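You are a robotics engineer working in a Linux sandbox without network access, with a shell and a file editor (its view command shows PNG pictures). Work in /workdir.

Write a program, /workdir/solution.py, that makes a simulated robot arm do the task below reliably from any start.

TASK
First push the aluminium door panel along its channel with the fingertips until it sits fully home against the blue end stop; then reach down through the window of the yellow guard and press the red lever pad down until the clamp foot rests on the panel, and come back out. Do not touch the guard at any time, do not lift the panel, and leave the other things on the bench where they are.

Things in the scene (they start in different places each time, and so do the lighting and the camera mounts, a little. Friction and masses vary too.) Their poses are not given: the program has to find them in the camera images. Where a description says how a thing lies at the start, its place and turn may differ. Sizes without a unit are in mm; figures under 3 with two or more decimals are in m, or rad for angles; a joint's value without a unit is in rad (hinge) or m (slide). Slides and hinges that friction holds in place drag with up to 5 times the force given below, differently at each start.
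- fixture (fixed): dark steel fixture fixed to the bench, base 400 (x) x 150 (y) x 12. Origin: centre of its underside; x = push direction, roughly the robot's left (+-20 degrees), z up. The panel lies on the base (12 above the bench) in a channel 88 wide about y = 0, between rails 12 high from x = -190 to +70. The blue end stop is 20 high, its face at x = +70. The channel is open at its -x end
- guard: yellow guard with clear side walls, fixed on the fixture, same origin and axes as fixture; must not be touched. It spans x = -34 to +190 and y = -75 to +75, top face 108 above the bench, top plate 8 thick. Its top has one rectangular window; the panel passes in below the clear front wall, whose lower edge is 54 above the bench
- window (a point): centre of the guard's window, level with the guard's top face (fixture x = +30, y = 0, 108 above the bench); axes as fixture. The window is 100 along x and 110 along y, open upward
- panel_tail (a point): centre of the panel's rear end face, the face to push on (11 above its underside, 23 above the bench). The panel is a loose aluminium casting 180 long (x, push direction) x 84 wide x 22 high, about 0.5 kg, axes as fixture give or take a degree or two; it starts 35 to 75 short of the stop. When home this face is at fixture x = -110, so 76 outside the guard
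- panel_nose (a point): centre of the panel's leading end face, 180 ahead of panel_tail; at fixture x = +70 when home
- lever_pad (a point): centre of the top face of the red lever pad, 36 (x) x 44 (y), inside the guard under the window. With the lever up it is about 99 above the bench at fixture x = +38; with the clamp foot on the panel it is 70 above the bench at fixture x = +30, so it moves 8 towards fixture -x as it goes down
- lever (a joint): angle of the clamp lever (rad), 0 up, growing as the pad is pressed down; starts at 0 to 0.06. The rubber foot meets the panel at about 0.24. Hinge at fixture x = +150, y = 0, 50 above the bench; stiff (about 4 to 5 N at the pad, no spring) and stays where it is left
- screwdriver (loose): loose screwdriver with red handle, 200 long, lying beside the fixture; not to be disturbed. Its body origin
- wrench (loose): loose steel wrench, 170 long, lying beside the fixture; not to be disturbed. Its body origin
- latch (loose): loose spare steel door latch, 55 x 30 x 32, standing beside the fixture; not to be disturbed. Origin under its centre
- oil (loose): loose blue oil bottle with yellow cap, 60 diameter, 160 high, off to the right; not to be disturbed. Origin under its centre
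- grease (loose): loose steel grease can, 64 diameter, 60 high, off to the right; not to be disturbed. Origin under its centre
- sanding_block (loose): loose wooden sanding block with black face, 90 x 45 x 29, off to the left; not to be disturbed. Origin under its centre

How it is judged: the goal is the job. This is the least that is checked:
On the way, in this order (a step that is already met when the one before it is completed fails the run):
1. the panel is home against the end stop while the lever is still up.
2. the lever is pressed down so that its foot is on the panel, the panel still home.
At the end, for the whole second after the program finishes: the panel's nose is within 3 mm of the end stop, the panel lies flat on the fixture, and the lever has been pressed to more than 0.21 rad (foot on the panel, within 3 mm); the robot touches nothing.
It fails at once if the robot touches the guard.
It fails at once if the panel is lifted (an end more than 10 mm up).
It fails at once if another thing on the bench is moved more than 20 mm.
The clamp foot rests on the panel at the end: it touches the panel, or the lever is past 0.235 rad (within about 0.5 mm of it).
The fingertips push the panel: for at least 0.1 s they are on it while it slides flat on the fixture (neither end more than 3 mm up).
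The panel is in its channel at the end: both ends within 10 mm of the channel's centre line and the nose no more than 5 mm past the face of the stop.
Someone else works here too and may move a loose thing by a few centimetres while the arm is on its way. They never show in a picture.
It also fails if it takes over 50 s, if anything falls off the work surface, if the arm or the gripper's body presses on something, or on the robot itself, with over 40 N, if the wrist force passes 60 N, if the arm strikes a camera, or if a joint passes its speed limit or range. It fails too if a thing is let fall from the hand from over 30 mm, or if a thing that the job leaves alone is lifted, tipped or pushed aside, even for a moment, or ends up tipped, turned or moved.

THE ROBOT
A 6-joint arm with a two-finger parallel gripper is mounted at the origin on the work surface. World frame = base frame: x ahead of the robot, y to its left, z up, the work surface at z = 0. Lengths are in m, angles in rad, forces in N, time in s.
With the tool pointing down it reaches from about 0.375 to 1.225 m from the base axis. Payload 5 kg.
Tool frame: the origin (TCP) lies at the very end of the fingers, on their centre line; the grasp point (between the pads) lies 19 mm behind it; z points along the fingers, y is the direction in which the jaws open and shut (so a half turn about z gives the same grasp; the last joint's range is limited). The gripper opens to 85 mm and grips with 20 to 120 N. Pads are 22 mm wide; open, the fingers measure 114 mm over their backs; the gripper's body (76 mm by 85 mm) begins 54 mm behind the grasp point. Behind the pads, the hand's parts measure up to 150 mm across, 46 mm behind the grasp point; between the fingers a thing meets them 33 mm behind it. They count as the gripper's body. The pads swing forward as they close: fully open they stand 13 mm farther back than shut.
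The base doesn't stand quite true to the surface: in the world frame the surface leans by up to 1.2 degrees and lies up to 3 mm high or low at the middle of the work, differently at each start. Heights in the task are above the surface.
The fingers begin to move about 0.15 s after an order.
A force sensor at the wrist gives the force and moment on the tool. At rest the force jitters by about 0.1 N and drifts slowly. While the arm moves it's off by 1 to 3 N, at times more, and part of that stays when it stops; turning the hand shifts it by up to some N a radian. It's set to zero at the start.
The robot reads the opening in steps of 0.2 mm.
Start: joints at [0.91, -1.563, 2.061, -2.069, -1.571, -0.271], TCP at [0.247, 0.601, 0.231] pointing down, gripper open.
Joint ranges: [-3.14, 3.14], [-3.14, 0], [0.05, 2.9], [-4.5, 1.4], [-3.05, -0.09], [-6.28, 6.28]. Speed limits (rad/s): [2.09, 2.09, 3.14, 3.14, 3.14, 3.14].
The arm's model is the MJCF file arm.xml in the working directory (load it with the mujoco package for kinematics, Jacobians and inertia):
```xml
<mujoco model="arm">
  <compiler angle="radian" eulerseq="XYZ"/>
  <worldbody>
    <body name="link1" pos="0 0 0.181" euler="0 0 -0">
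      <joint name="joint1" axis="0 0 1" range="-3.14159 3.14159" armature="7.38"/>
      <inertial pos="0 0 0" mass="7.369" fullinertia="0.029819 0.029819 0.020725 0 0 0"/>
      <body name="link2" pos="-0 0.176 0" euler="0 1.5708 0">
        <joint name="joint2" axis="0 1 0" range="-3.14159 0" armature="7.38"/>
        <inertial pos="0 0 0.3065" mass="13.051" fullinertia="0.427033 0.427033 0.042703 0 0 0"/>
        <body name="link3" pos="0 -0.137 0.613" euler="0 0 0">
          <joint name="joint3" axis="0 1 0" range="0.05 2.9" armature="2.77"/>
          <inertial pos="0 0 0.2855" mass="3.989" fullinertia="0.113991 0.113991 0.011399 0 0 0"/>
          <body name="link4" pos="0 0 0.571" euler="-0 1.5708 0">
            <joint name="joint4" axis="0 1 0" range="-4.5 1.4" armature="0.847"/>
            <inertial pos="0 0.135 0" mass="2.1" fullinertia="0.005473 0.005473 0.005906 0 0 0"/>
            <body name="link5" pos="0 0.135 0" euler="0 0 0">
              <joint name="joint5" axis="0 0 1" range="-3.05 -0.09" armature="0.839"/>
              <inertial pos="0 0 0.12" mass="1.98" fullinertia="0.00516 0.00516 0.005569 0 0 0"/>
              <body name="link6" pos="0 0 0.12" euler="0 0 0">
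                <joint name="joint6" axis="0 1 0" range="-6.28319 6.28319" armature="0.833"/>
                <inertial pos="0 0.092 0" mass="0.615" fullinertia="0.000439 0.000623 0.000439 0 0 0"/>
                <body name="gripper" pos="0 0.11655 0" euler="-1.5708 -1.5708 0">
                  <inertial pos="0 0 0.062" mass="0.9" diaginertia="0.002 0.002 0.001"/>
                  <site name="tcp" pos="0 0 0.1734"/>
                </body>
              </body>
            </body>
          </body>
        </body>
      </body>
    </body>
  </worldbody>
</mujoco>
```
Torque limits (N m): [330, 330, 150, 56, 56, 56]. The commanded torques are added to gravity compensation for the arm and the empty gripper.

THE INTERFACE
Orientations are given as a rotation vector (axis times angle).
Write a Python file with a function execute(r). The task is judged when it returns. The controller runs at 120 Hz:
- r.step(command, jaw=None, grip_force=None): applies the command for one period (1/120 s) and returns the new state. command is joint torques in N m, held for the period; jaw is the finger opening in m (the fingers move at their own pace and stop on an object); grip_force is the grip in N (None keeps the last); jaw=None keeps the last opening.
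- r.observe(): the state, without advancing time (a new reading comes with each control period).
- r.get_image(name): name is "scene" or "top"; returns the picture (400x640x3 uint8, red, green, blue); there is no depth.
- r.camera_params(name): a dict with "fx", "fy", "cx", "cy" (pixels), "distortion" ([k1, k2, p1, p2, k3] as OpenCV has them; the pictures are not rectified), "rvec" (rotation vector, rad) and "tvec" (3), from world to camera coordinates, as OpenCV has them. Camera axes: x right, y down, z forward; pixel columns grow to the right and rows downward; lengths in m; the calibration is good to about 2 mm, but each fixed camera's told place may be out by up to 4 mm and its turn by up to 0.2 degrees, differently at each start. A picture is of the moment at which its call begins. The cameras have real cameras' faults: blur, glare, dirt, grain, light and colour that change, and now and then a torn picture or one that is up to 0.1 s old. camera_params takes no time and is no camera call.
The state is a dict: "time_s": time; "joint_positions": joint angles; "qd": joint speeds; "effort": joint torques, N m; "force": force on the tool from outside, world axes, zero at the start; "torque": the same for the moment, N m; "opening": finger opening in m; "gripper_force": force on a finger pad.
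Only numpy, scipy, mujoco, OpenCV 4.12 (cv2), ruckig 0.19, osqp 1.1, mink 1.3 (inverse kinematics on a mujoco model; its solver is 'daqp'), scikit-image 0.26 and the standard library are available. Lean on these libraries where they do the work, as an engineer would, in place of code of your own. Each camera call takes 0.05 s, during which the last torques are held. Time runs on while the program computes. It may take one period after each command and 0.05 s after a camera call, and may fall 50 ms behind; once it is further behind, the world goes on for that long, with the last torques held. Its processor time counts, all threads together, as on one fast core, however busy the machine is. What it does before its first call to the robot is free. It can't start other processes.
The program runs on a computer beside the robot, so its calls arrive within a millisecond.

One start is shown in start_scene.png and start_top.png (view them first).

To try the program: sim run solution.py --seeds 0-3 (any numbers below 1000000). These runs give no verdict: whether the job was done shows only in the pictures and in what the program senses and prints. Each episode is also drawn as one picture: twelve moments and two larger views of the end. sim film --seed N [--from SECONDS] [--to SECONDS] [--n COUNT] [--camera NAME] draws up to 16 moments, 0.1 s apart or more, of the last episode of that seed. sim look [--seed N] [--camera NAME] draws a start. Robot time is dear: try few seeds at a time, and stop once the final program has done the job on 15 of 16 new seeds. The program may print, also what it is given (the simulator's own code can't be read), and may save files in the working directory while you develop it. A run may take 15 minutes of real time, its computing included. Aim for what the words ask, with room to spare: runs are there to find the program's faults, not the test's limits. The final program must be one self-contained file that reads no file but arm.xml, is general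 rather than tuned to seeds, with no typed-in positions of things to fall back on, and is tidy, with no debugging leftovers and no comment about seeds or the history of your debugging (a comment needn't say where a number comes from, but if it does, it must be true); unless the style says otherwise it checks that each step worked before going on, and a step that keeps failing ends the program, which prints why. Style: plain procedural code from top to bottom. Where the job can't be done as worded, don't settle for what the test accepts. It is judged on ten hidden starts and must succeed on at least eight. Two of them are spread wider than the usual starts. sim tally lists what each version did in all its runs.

View /workdir/start_scene.png

View /workdir/start_top.png

```bash
cd /workdir; ls -la; cat arm.xml; sim --help; nproc
```

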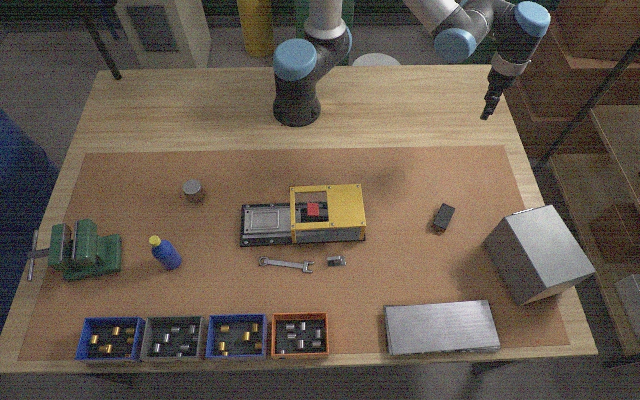

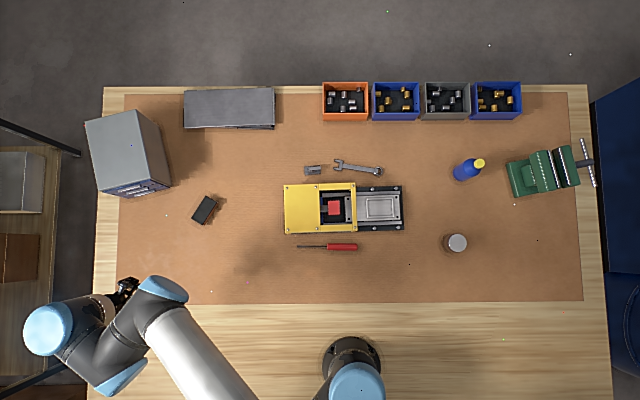

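```text
total 860
drwxr-xr-x  3 agent agent   4096 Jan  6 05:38 .
drwxr-xr-x 23 root  root    4096 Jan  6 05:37 ..
-rw-r--r--  1 agent agent   1916 Jan  1  1970 arm.xml
drwxr-xr-x  2 agent agent   4096 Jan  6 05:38 pics
-rw-r--r--  1 agent agent 563645 Jan  1  1970 start_scene.png
-rw-r--r--  1 agent agent 296512 Jan  1  1970 start_top.png
<mujoco model="arm">
  <compiler angle="radian" eulerseq="XYZ"/>
  <worldbody>
    <body name="link1" pos="0 0 0.181" euler="0 0 -0">
      <joint name="joint1" axis="0 0 1" range="-3.14159 3.14159" armature="7.38"/>
      <inertial pos="0 0 0" mass="7.369" fullinertia="0.029819 0.029819 0.020725 0 0 0"/>
      <body name="link2" pos="-0 0.176 0" euler="0 1.5708 0">
        <joint name="joint2" axis="0 1 0" range="-3.14159 0" armature="7.38"/>
        <inertial pos="0 0 0.3065" mass="13.051" fullinertia="0.427033 0.427033 0.042703 0 0 0"/>
        <body name="link3" pos="0 -0.137 0.613" euler="0 0 0">
          <joint name="joint3" axis="0 1 0" range="0.05 2.9" armature="2.77"/>
          <inertial pos="0 0 0.2855" mass="3.989" fullinertia="0.113991 0.113991 0.011399 0 0 0"/>
          <body name="link4" pos="0 0 0.571" euler="-0 1.5708 0">
            <joint name="joint4" axis="0 1 0" range="-4.5 1.4" armature="0.847"/>
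            <inertial pos="0 0.135 0" mass="2.1" fullinertia="0.005473 0.005473 0.005906 0 0 0"/>
            <body name="link5" pos="0 0.135 0" euler="0 0 0">
              <joint name="joint5" axis="0 0 1" range="-3.05 -0.09" armature="0.839"/>
              <inertial pos="0 0 0.12" mass="1.98" fullinertia="0.00516 0.00516 0.005569 0 0 0"/>
              <body name="link6" pos="0 0 0.12" euler="0 0 0">
                <joint name="joint6" axis="0 1 0" range="-6.28319 6.28319" armature="0.833"/>
                <inertial pos="0 0.092 0" mass="0.615" fullinertia="0.000439 0.000623 0.000439 0 0 0"/>
                <body name="gripper" pos="0 0.11655 0" euler="-1.5708 -1.5708 0">
                  <inertial pos="0 0 0.062" mass="0.9" diaginertia="0.002 0.002 0.001"/>
                  <site name="tcp" pos="0 0 0.1734"/>
                </body>
              </body>
            </body>
          </body>
        </body>
      </body>
    </body>
  </worldbody>
</mujoco>usage: sim [-h] {run,look,film,tally} ...

positional arguments:
  {run,look,film,tally}

options:
  -h, --help            show this help message and exit
4
```

```bash
cd /workdir; sim run --help; sim look --help; sim film --help; ls pics; python -c "
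import cv2
for n,(x,y) in dict(scene=(220,160),top=(265,150)).items():
    im=cv2.imread(f'start_{n}.png'); cv2.imwrite(f'z_{n}.png',cv2.resize(im[y:y+115,x:x+165],None,fx=7,fy=7,interpolation=cv2.INTER_CUBIC))
"
```

View /workdir/z_scene.png

View /workdir/z_top.png

```text
usage: sim run [-h] [--seeds SEEDS] [--film] program

positional arguments:
  program

options:
  -h, --help     show this help message and exit
  --seeds SEEDS
  --film
usage: sim look [-h] [--seed SEED] [--camera CAMERA]

options:
  -h, --help       show this help message and exit
  --seed SEED
  --camera CAMERA
usage: sim film [-h] [--seed SEED] [--from START] [--to STOP] [--n N]
                [--camera CAMERA]

options:
  -h, --help       show this help message and exit
  --seed SEED
  --from START
  --to STOP
  --n N
  --camera CAMERA
```

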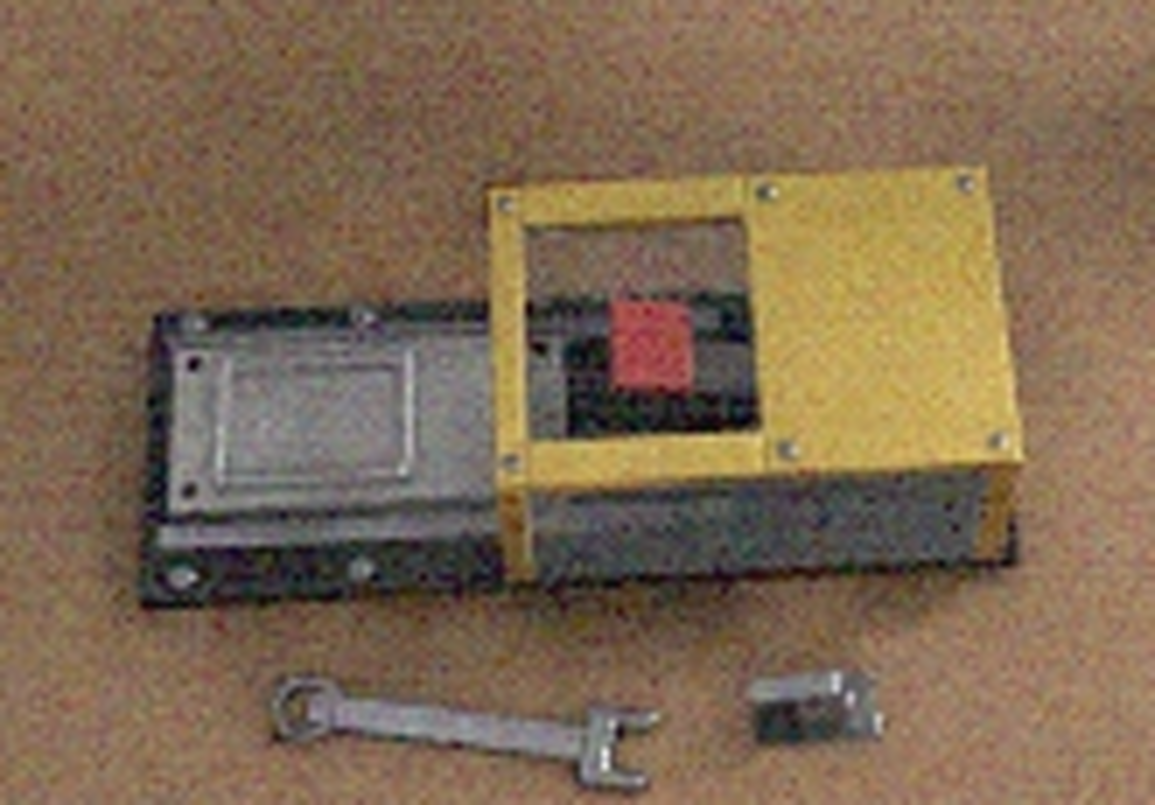

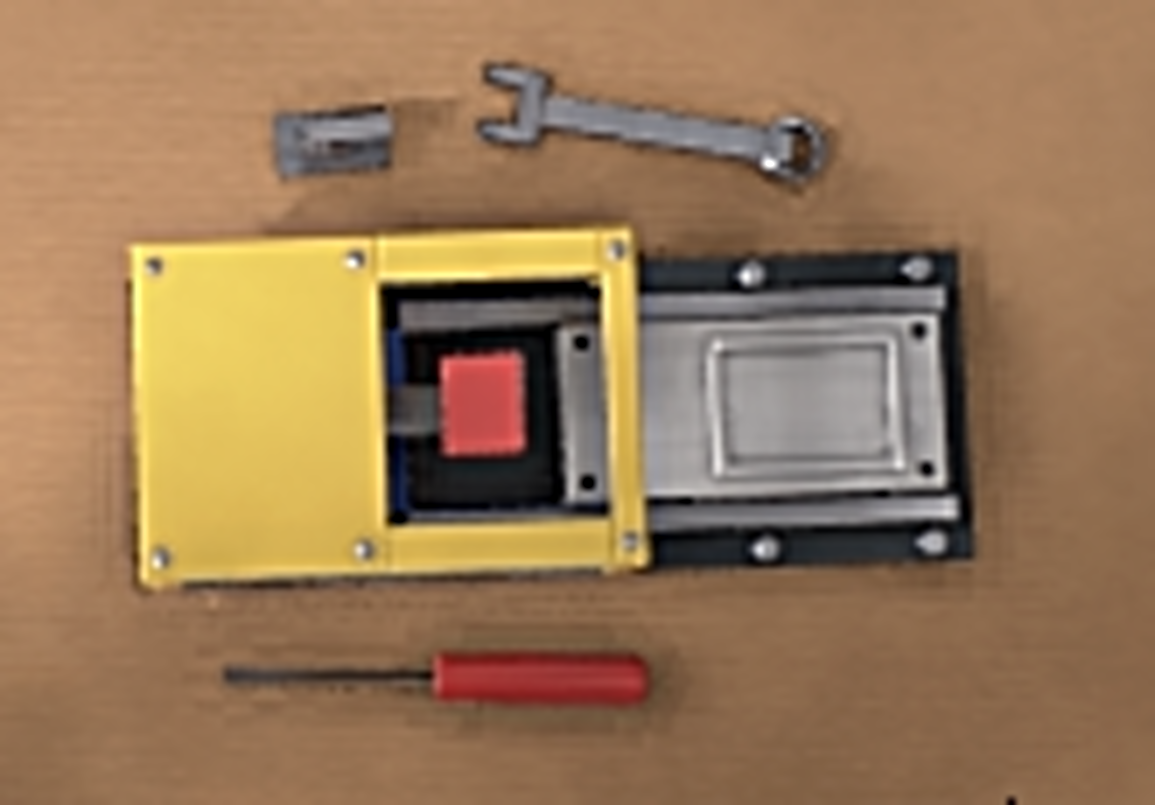

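```bash
cd /workdir; mkdir -p dev data; cat > dev/cap.py <<'E'
import numpy as np, mujoco, pickle, time
from scipy.spatial.transform import Rotation as Rot
m=mujoco.MjModel.from_xml_path('arm.xml'); m.opt.gravity[:]=0; d=mujoco.MjData(m)
DT=1/120
def fk(q):
    d.qpos[:]=q; mujoco.mj_kinematics(m,d); mujoco.mj_comPos(m,d)
    J=np.zeros((6,6)); mujoco.mj_jacSite(m,d,J[:3],J[3:],0)
    return d.site_xpos[0].copy(), d.site_xmat[0].reshape(3,3).copy(), J
def ik(p,R,q):
    q=q.copy()
    for i in range(50):
        p0,R0,J=fk(q); e=np.r_[p-p0,Rot.from_matrix(R@R0.T).as_rotvec()]
        dq=np.linalg.solve(J,e); q+=dq*min(1,.3/max(1e-9,abs(dq).max()))
    return q
def execute(r):
    s=r.observe(); q0=np.array(s['joint_positions']); I=np.zeros(6); log=[]
    def step(q,v,a):
        nonlocal I
        s=r.observe(); d.qpos[:]=s['joint_positions']; d.qvel[:]=s['qd']; mujoco.mj_forward(m,d)
        M=np.zeros((6,6)); mujoco.mj_fullM(m,M,d.qM) if hasattr(d,'qM') else None
        e=q-d.qpos; I+=e*DT
        w=25
        tau=M@(a+w*w*e+1.7*w*(v-d.qvel)+w*w*4*I)+d.qfrc_bias
        s=r.step(tau,jaw=0.0)
        log.append(np.r_[s['time_s'],q,s['joint_positions'],s['qd'],tau,s['force'],s['opening'],v])
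    def shots():
        o={}
        for n in('top','scene'):
            o[n]=[]
            for k in range(5):
                o[n].append(r.get_image(n)); step(qh,0*q0,0*q0)
        return o
    qh=q0
    out=dict(cam={n:r.camera_params(n) for n in('top','scene')},a=shots())
    print(out['cam'], fk(q0)[1].round(2))
    def go(q1,T):
        nonlocal qh
        for t in np.arange(0,T+.4,DT):
            u=min(1,t/T); D=q1-qh
            step(qh+D*(10*u**3-15*u**4+6*u**5),D*(30*u*u-60*u**3+30*u**4)/T,D*(60*u-180*u*u+120*u**3)/T/T)
        qh=q1
    R=np.array([[0,1,0],[1,0,0],[0,0,-1.]])
    if fk(q0)[1][1,0]<0: R=R@np.diag([-1,-1,1])
    q1=ik(np.array([.58,-.2,.24]),R,q0); print(q1)
    go(q1,2.2); out['b']=shots()
    go(ik(np.array([.58,-.15,.24]),R,q1),1.5)
    out['log']=np.array(log)
    pickle.dump(out,open('data/c%d.pk'%(time.time()*1000),'wb'))
E
python -c "import mujoco;print(mujoco.__version__, mujoco.mj_fullM.__doc__)"; sim run dev/cap.py --seeds 0-0; ls data pics
```

```text
3.10.0 mj_fullM(m: mujoco._structs.MjModel, d: mujoco._structs.MjData, dst: typing.Annotated[numpy.typing.NDArray[numpy.float64], "[m, n]", "flags.writeable", "flags.c_contiguous"]) -> None

Convert sparse inertia matrix into full (i.e. dense) matrix.

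seed 0: stopped at 0.05 s: the program stopped with an error, or used up its computing time (0.05 s)
  peaks (forces smoothed over 0.04 s; joint_speed as a share of its limit): {'wrist_N': 0.01, 'joint_speed': 0.0}
  printed:
    Traceback (most recent call last):
      File "/workdir/dev/cap.py", line 34, in execute
        out=dict(cam={n:r.camera_params(n) for n in('top','scene')},a=shots())
                                                                      ~~~~~^^
      File "/workdir/dev/cap.py", line 31, in shots
        o[n].append(r.get_image(n)); step(qh,0*q0,0*q0)
                                     ~~~~^^^^^^^^^^^^^^
      File "/workdir/dev/cap.py", line 20, in step
        M=np.zeros((6,6)); mujoco.mj_fullM(m,M,d.qM) if hasattr(d,'qM') else None
                           ~~~~~~~~~~~~~~~^^^^^^^^^^
    TypeError: mj_fullM(): incompatible function arguments. The following argument types are supported:
        1. (m: mujoco._structs.MjModel, d: mujoco._structs.MjData, dst: typing.Annotated[numpy.typing.NDArray[numpy.float64], "[m, n]", "flags.writeable", "flags.c_contiguous"]) -> None
    
    Invoked with: <mujoco._structs.MjModel object at 0x7f63866f2b30>, array([[0., 0., 0., 0., 0., 0.],
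           [0., 0., 0., 0., 0., 0.],
           [0., 0., 0., 0., 0., 0.],
           [0., 0., 0., 0., 0., 0.],
           [0., 0., 0., 0., 0., 0.],
           [0., 0., 0., 0., 0., 0.]]), array([ 1.02943659e+01,  1.27650025e+01, -1.07086383e+00,  5.66993927e+00,
            1.51524918e+00,  3.25251397e-01,  9.44297465e-01,  3.66950978e-01,
            2.35425475e-01,  3.79082830e-02,  8.80905452e-01,  6.85485142e-07,
            3.55151208e-06,  3.57413944e-06,  1.35990710e-01,  8.34623000e-01,
           -1.07799638e-08, -2.39527569e-09,  5.14399784e-08, -6.96154531e-08,
           -1.62299835e-03])
1 run
data:

pics:
```

```bash
cd /workdir; sed -i "s/mujoco.mj_fullM(m,M,d.qM).*/mujoco.mj_fullM(m,d,M)/" dev/cap.py; sim run dev/cap.py --seeds 0-1; ls data pics
cat > dev/l.py <<'E'
import pickle,glob,numpy as np,sys
sys.path.insert(0,'dev'); from cap import fk
np.set_printoptions(precision=2,suppress=True,linewidth=200)
L=pickle.load(open(sorted(glob.glob('data/c*'))[0],'rb'))['log']
for x in L[::15]: print('%.2f'%x[0],(fk(x[7:13])[0]-fk(x[1:7])[0])*1e3,x[13:19],x[19:25],x[25:28],'%.4f'%x[28])
E
python dev/l.py
```

```text
seed 0: ran (6.97 s)
  peaks (forces smoothed over 0.04 s; joint_speed as a share of its limit): {'wrist_N': 14.13, 'joint_speed': 0.62}
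  printed:
    {'top': {'fx': 382.3, 'fy': 382.3, 'cx': 322.2, 'cy': 206.3, 'distortion': array([0., 0., 0., 0., 0.]), 'rvec': array([ 2.14675588, -2.16070578,  0.12336228]), 'tvec': array([0.07816743, 0.52686119, 1.21243739])}, 'scene': {'fx': 385.92777777777775, 'fy': 385.7611111111111, 'cx': 319.6722222222222, 'cy': 204.13333333333333, 'distortion': array([-7.390e-03, -5.318e-02, -5.800e-04,  2.000e-05,  3.621e-02]), 'rvec': array([ 1.95653534,  1.90139284, -0.47602512]), 'tvec': array([-0.10790777, -0.40020368,  1.54617322])}} [[ 0.38  0.92 -0.  ]
     [ 0.92 -0.38 -0.  ]
     [-0.   -0.   -1.  ]]
    [-0.61961762 -1.63379127  2.11212579 -2.0491352  -1.57079846 -2.19041027]
seed 1: ran (6.97 s)
  peaks (forces smoothed over 0.04 s; joint_speed as a share of its limit): {'wrist_N': 32.43, 'joint_speed': 0.62}
  printed:
    {'top': {'fx': 382.3, 'fy': 382.3, 'cx': 322.2, 'cy': 206.3, 'distortion': array([0., 0., 0., 0., 0.]), 'rvec': array([ 2.14012346, -2.183723  ,  0.12553923]), 'tvec': array([0.09836162, 0.52473682, 1.23863777])}, 'scene': {'fx': 385.92777777777775, 'fy': 385.7611111111111, 'cx': 319.6722222222222, 'cy': 204.13333333333333, 'distortion': array([-7.390e-03, -5.318e-02, -5.800e-04,  2.000e-05,  3.621e-02]), 'rvec': array([ 1.98670559,  1.82932089, -0.50039302]), 'tvec': array([-0.14310862, -0.38906079,  1.52439399])}} [[ 0.38  0.92 -0.  ]
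     [ 0.92 -0.38 -0.  ]
     [-0.   -0.   -1.  ]]
    [-0.61961762 -1.63379127  2.11212579 -2.0491352  -1.57079846 -2.19041027]
seed 0 drawn, picture: /workdir/pics/film_3_0.png
seed 1 drawn, picture: /workdir/pics/film_3_1.png
2 run
data:
c1799213968972.pk
c1799213969715.pk

pics:
film_3_0.png
film_3_1.png
0.06 [0.   0.01 0.01] [ 0. -0.  0. -0. -0.  0.] [-0.   -0.82  0.01 -0.05 -0.05 -0.03] [0.04 0.09 0.05] 0.0854
0.63 [3.73 1.12 2.95] [ 0.02  0.04 -0.01  0.18  0.06  0.05] [1.16 8.78 1.66 2.79 0.9  0.36] [-0.62  1.17  1.21] 0.0229
0.76 [-0.6  -0.56 -0.87] [-0.11  0.    0.    0.03  0.01 -0.13] [-13.64  -3.77  -0.88  -0.97  -0.57  -1.51] [-2.04  0.44 -0.39] 0.0034
0.88 [ 0.37 -0.91 -0.72] [-0.29 -0.02  0.01 -0.01 -0.   -0.36] [-18.66   0.82  -0.36  -0.03  -0.28  -1.85] [-2.04  0.64 -0.28] 0.0000
1.01 [ 1.79 -1.34 -0.34] [-0.51 -0.03  0.02  0.   -0.   -0.63] [-20.6    0.48   0.56   0.17  -0.21  -2.18] [-1.1   1.53 -0.5 ] 0.0000
1.13 [ 2.93 -2.1  -0.13] [-0.73 -0.03  0.02  0.   -0.   -0.91] [-22.04   0.48   0.81   0.03  -0.27  -2.35] [-1.02  2.21 -0.31] 0.0000
1.26 [ 3.68 -3.07 -0.02] [-0.94 -0.04  0.03  0.01 -0.   -1.18] [-20.82   0.12   0.86   0.2   -0.28  -2.28] [-1.49  1.96 -0.16] 0.0000
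1.38 [ 3.91 -4.16 -0.02] [-1.11 -0.05  0.04  0.01 -0.   -1.4 ] [-18.11  -1.87   0.48  -0.01  -0.17  -2.11] [ 0.22  3.2  -0.02] 0.0000
1.51 [ 3.68 -5.22  0.03] [-1.23 -0.05  0.04  0.02 -0.   -1.55] [-13.38  -1.04   1.63   0.15  -0.16  -1.67] [ 1.03  1.99 -0.64] 0.0000
1.63 [ 2.93 -5.97  0.06] [-1.29 -0.06  0.04  0.02  0.   -1.62] [-9.59 -1.06  2.07  0.28 -0.14 -1.15] [0.68 1.01 1.28] 0.0000
1.76 [ 1.96 -6.37  0.08] [-1.29 -0.06  0.04  0.02  0.   -1.61] [-3.06 -2.42  2.61  0.28 -0.04 -0.54] [ 0.37  0.85 -0.85] 0.0000
1.88 [ 0.87 -6.22  0.06] [-1.21 -0.06  0.04  0.02 -0.   -1.52] [ 2.8  -3.25  2.12  0.21  0.04 -0.03] [ 0.93 -0.78 -0.55] 0.0000
2.01 [-0.03 -5.59  0.08] [-1.08 -0.05  0.04  0.01  0.   -1.36] [ 7.46 -1.    2.14  0.21  0.13  0.65] [ 0.46 -1.63  0.31] 0.0000
2.13 [-0.61 -4.64  0.04] [-0.9  -0.04  0.03  0.01 -0.   -1.13] [12.1  -2.9   1.25  0.22  0.16  1.01] [-1.19 -1.26  0.5 ] 0.0000
2.26 [-0.83 -3.51  0.05] [-0.69 -0.03  0.02  0.01 -0.   -0.86] [14.36 -0.97  1.13  0.21  0.21  1.39] [-1.05 -1.06  0.58] 0.0000
2.38 [-0.75 -2.35  0.  ] [-0.46 -0.02  0.02  0.    0.   -0.58] [14.46 -1.29  0.3  -0.05  0.23  1.55] [-2.24 -1.9  -0.59] 0.0000
2.51 [-0.49 -1.3   0.01] [-0.25 -0.01  0.01  0.   -0.   -0.31] [13.86 -0.77  0.54  0.11  0.23  1.38] [-2.57 -1.66 -0.57] 0.0000
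2.63 [-0.2  -0.5  -0.01] [-0.08 -0.    0.    0.   -0.   -0.1 ] [11.09 -1.28  0.52 -0.04  0.15  0.98] [-1.98 -0.82  0.  ] 0.0000
2.76 [-0.03 -0.12  0.02] [-0.   -0.    0.    0.   -0.   -0.01] [ 2.13 -0.71 -0.51 -0.03  0.06  0.22] [-1.71 -0.19 -0.21] 0.0000
2.88 [-0.02 -0.08  0.01] [-0. -0. -0. -0.  0.  0.] [-1.29  0.01 -0.73 -0.06 -0.07  0.02] [-1.68  0.17 -0.34] 0.0000
3.01 [-0.01 -0.02 -0.01] [ 0. -0.  0. -0.  0. -0.] [ 0.51 -0.1  -0.05  0.02 -0.07  0.  ] [-1.6   0.09 -0.03] 0.0000
3.13 [-0.02 -0.04 -0.01] [-0.  0. -0. -0. -0.  0.] [-0.25 -0.81 -0.14 -0.08 -0.01  0.04] [-1.72  0.15 -0.64] 0.0000
3.71 [ 0.75 -1.25  0.78] [-0.06 -0.02  0.02 -0.14  0.05  0.48] [ 46.05  23.52   8.6   12.16  -2.59 -32.71] [-0.78 -5.31  2.57] 0.0000
3.88 [-0.01  0.03  0.02] [-0.02 -0.02  0.01 -0.07  0.02  0.24] [ 6.92  2.54  1.09  1.12 -0.22 -3.09] [-1.46 -0.8   0.28] 0.0000
4.01 [ 0.39 -0.56  0.38] [ 0.03 -0.01  0.01  0.01 -0.    0.01] [ 3.05 -1.67 -0.08  0.02 -0.01 -0.29] [-1.73  0.19 -0.19] 0.0000
4.13 [ 0.26 -0.14  0.26] [ 0.05 -0.02  0.02  0.01 -0.    0.02] [ 1.72 -1.76  0.45  0.1   0.03  0.2 ] [-1.42 -0.99 -0.12] 0.0000
4.26 [0.11 0.22 0.09] [ 0.07 -0.03  0.02  0.01 -0.    0.06] [ 1.89 -1.33  0.26  0.06  0.02  0.23] [-1.13 -0.72  0.01] 0.0000
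4.38 [0.06 0.4  0.06] [ 0.08 -0.03  0.03  0.01 -0.    0.08] [ 0.59 -0.8  -0.06 -0.09 -0.    0.13] [-2.16 -0.01 -0.2 ] 0.0000
4.51 [0.01 0.45 0.01] [ 0.09 -0.03  0.03  0.   -0.    0.09] [ 0.82 -1.17 -0.21  0.01  0.01  0.03] [-1.58 -0.27 -0.25] 0.0000
4.63 [0.   0.49 0.02] [ 0.09 -0.03  0.03  0.   -0.    0.08] [-0.59  0.05 -0.6   0.01 -0.   -0.05] [-1.6   0.47 -0.17] 0.0000
4.76 [0.02 0.4  0.03] [ 0.07 -0.02  0.02  0.   -0.    0.07] [-1.12  1.43  0.21  0.01 -0.09 -0.04] [-1.64 -0.12 -0.27] 0.0000
4.88 [-0.02  0.29 -0.  ] [ 0.05 -0.02  0.02  0.    0.    0.05] [-2.28  0.33 -0.5   0.    0.07 -0.  ] [-1.66  0.06 -0.08] 0.0000
5.01 [0.03 0.19 0.02] [ 0.03 -0.01  0.01 -0.   -0.    0.03] [-2.76  1.04 -1.17 -0.1  -0.05 -0.15] [-1.58  0.06 -0.22] 0.0000
5.13 [ 0.01  0.08 -0.04] [ 0.01 -0.    0.    0.    0.    0.01] [-0.91  1.47 -0.21  0.    0.   -0.12] [-2.01 -0.08 -0.16] 0.0000
5.26 [0.02 0.01 0.04] [-0.  0. -0. -0. -0. -0.] [-0.57  1.   -0.39 -0.    0.03 -0.09] [-1.76 -0.26  0.22] 0.0000
5.38 [-0.   -0.01  0.01] [ 0.  0.  0. -0. -0. -0.] [-0.93  0.28  0.06 -0.   -0.03 -0.  ] [-1.57  0.    0.28] 0.0000
5.51 [-0.02  0.01 -0.05] [0. 0. 0. 0. 0. 0.] [ 0.58  0.02  0.48  0.11 -0.02  0.03] [-1.87 -0.14  0.05] 0.0000
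5.63 [ 0.    0.02 -0.  ] [-0.  0.  0.  0.  0.  0.] [-0.03  0.32 -0.09 -0.05 -0.03  0.03] [-1.94 -0.07  0.  ] 0.0000
```

View /workdir/pics/film_3_1.png

```bash
cd /workdir; for s in 2 3 4 5 6 7; do sim look --seed $s --camera top; done; ls pics; python -c "
import pickle,glob,numpy as np,cv2
rows=[]
for f in sorted(glob.glob('data/c*')):
    D=pickle.load(open(f,'rb'))
    for k in 'ab': rows.append(np.hstack([np.median(D[k][n],0).astype('uint8') for n in('top','scene')]))
    for n,c in D['cam'].items():
        R=cv2.Rodrigues(c['rvec'])[0]; print(n,-R.T@c['tvec'])
cv2.imwrite('z.png',np.vstack(rows)[...,::-1])"
```

View /workdir/z.png

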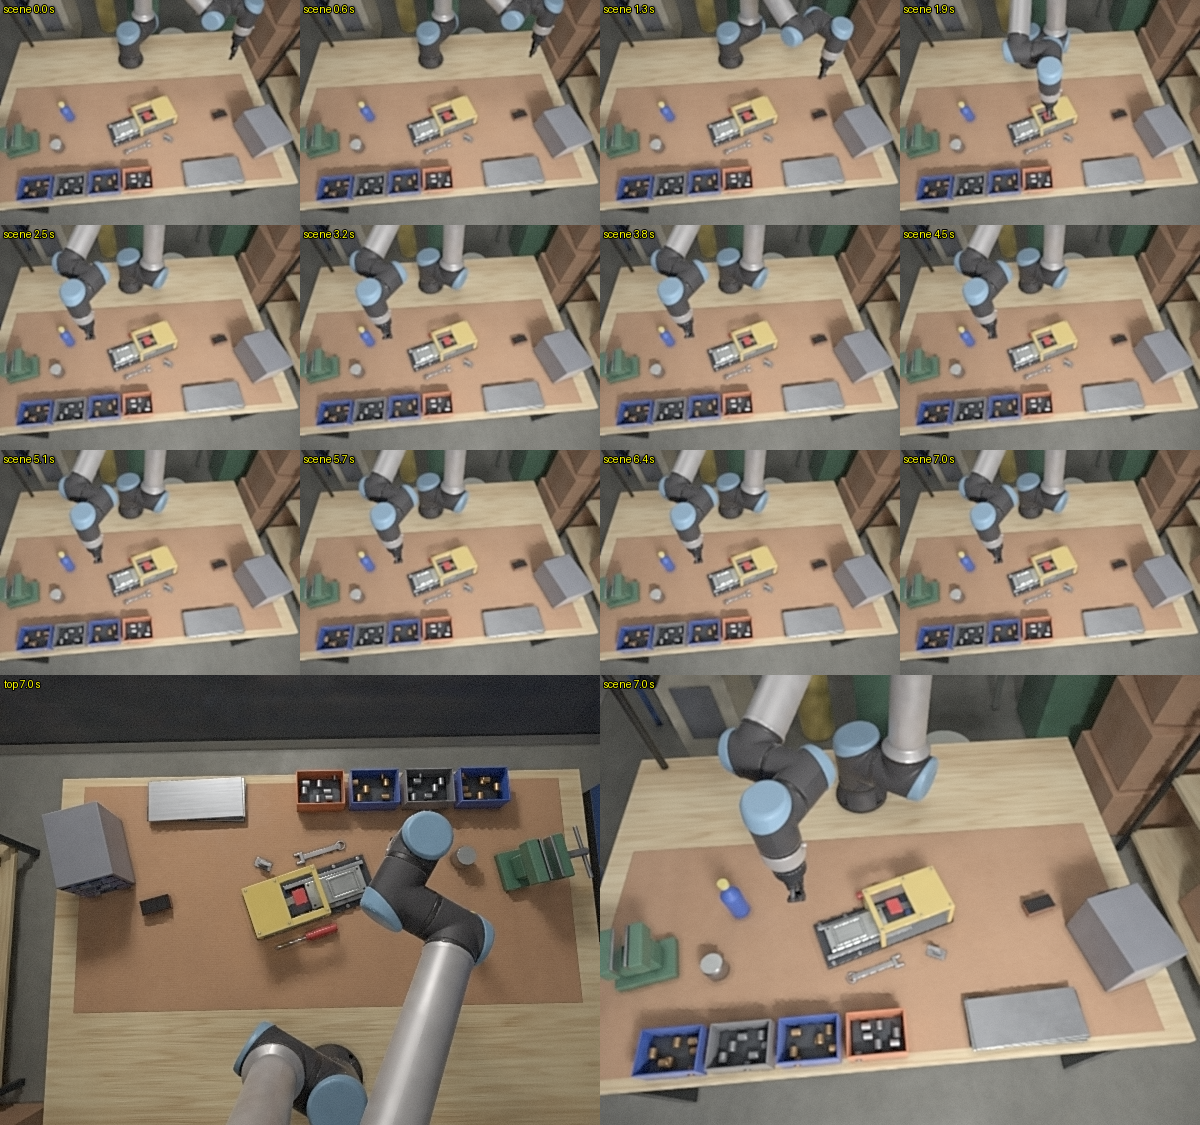

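```text
picture: /workdir/pics/look_1.png
picture: /workdir/pics/look_2.png
picture: /workdir/pics/look_3.png
picture: /workdir/pics/look_4.png
picture: /workdir/pics/look_5.png
picture: /workdir/pics/look_6.png
film_3_0.png
film_3_1.png
look_1.png
look_2.png
look_3.png
look_4.png
look_5.png
look_6.png
top [0.37434753 0.06438496 1.26862752]
scene [1.10205629 0.05465955 1.15971675]
top [0.38024714 0.08973992 1.290971  ]
scene [1.12205129 0.046796   1.11105195]
```

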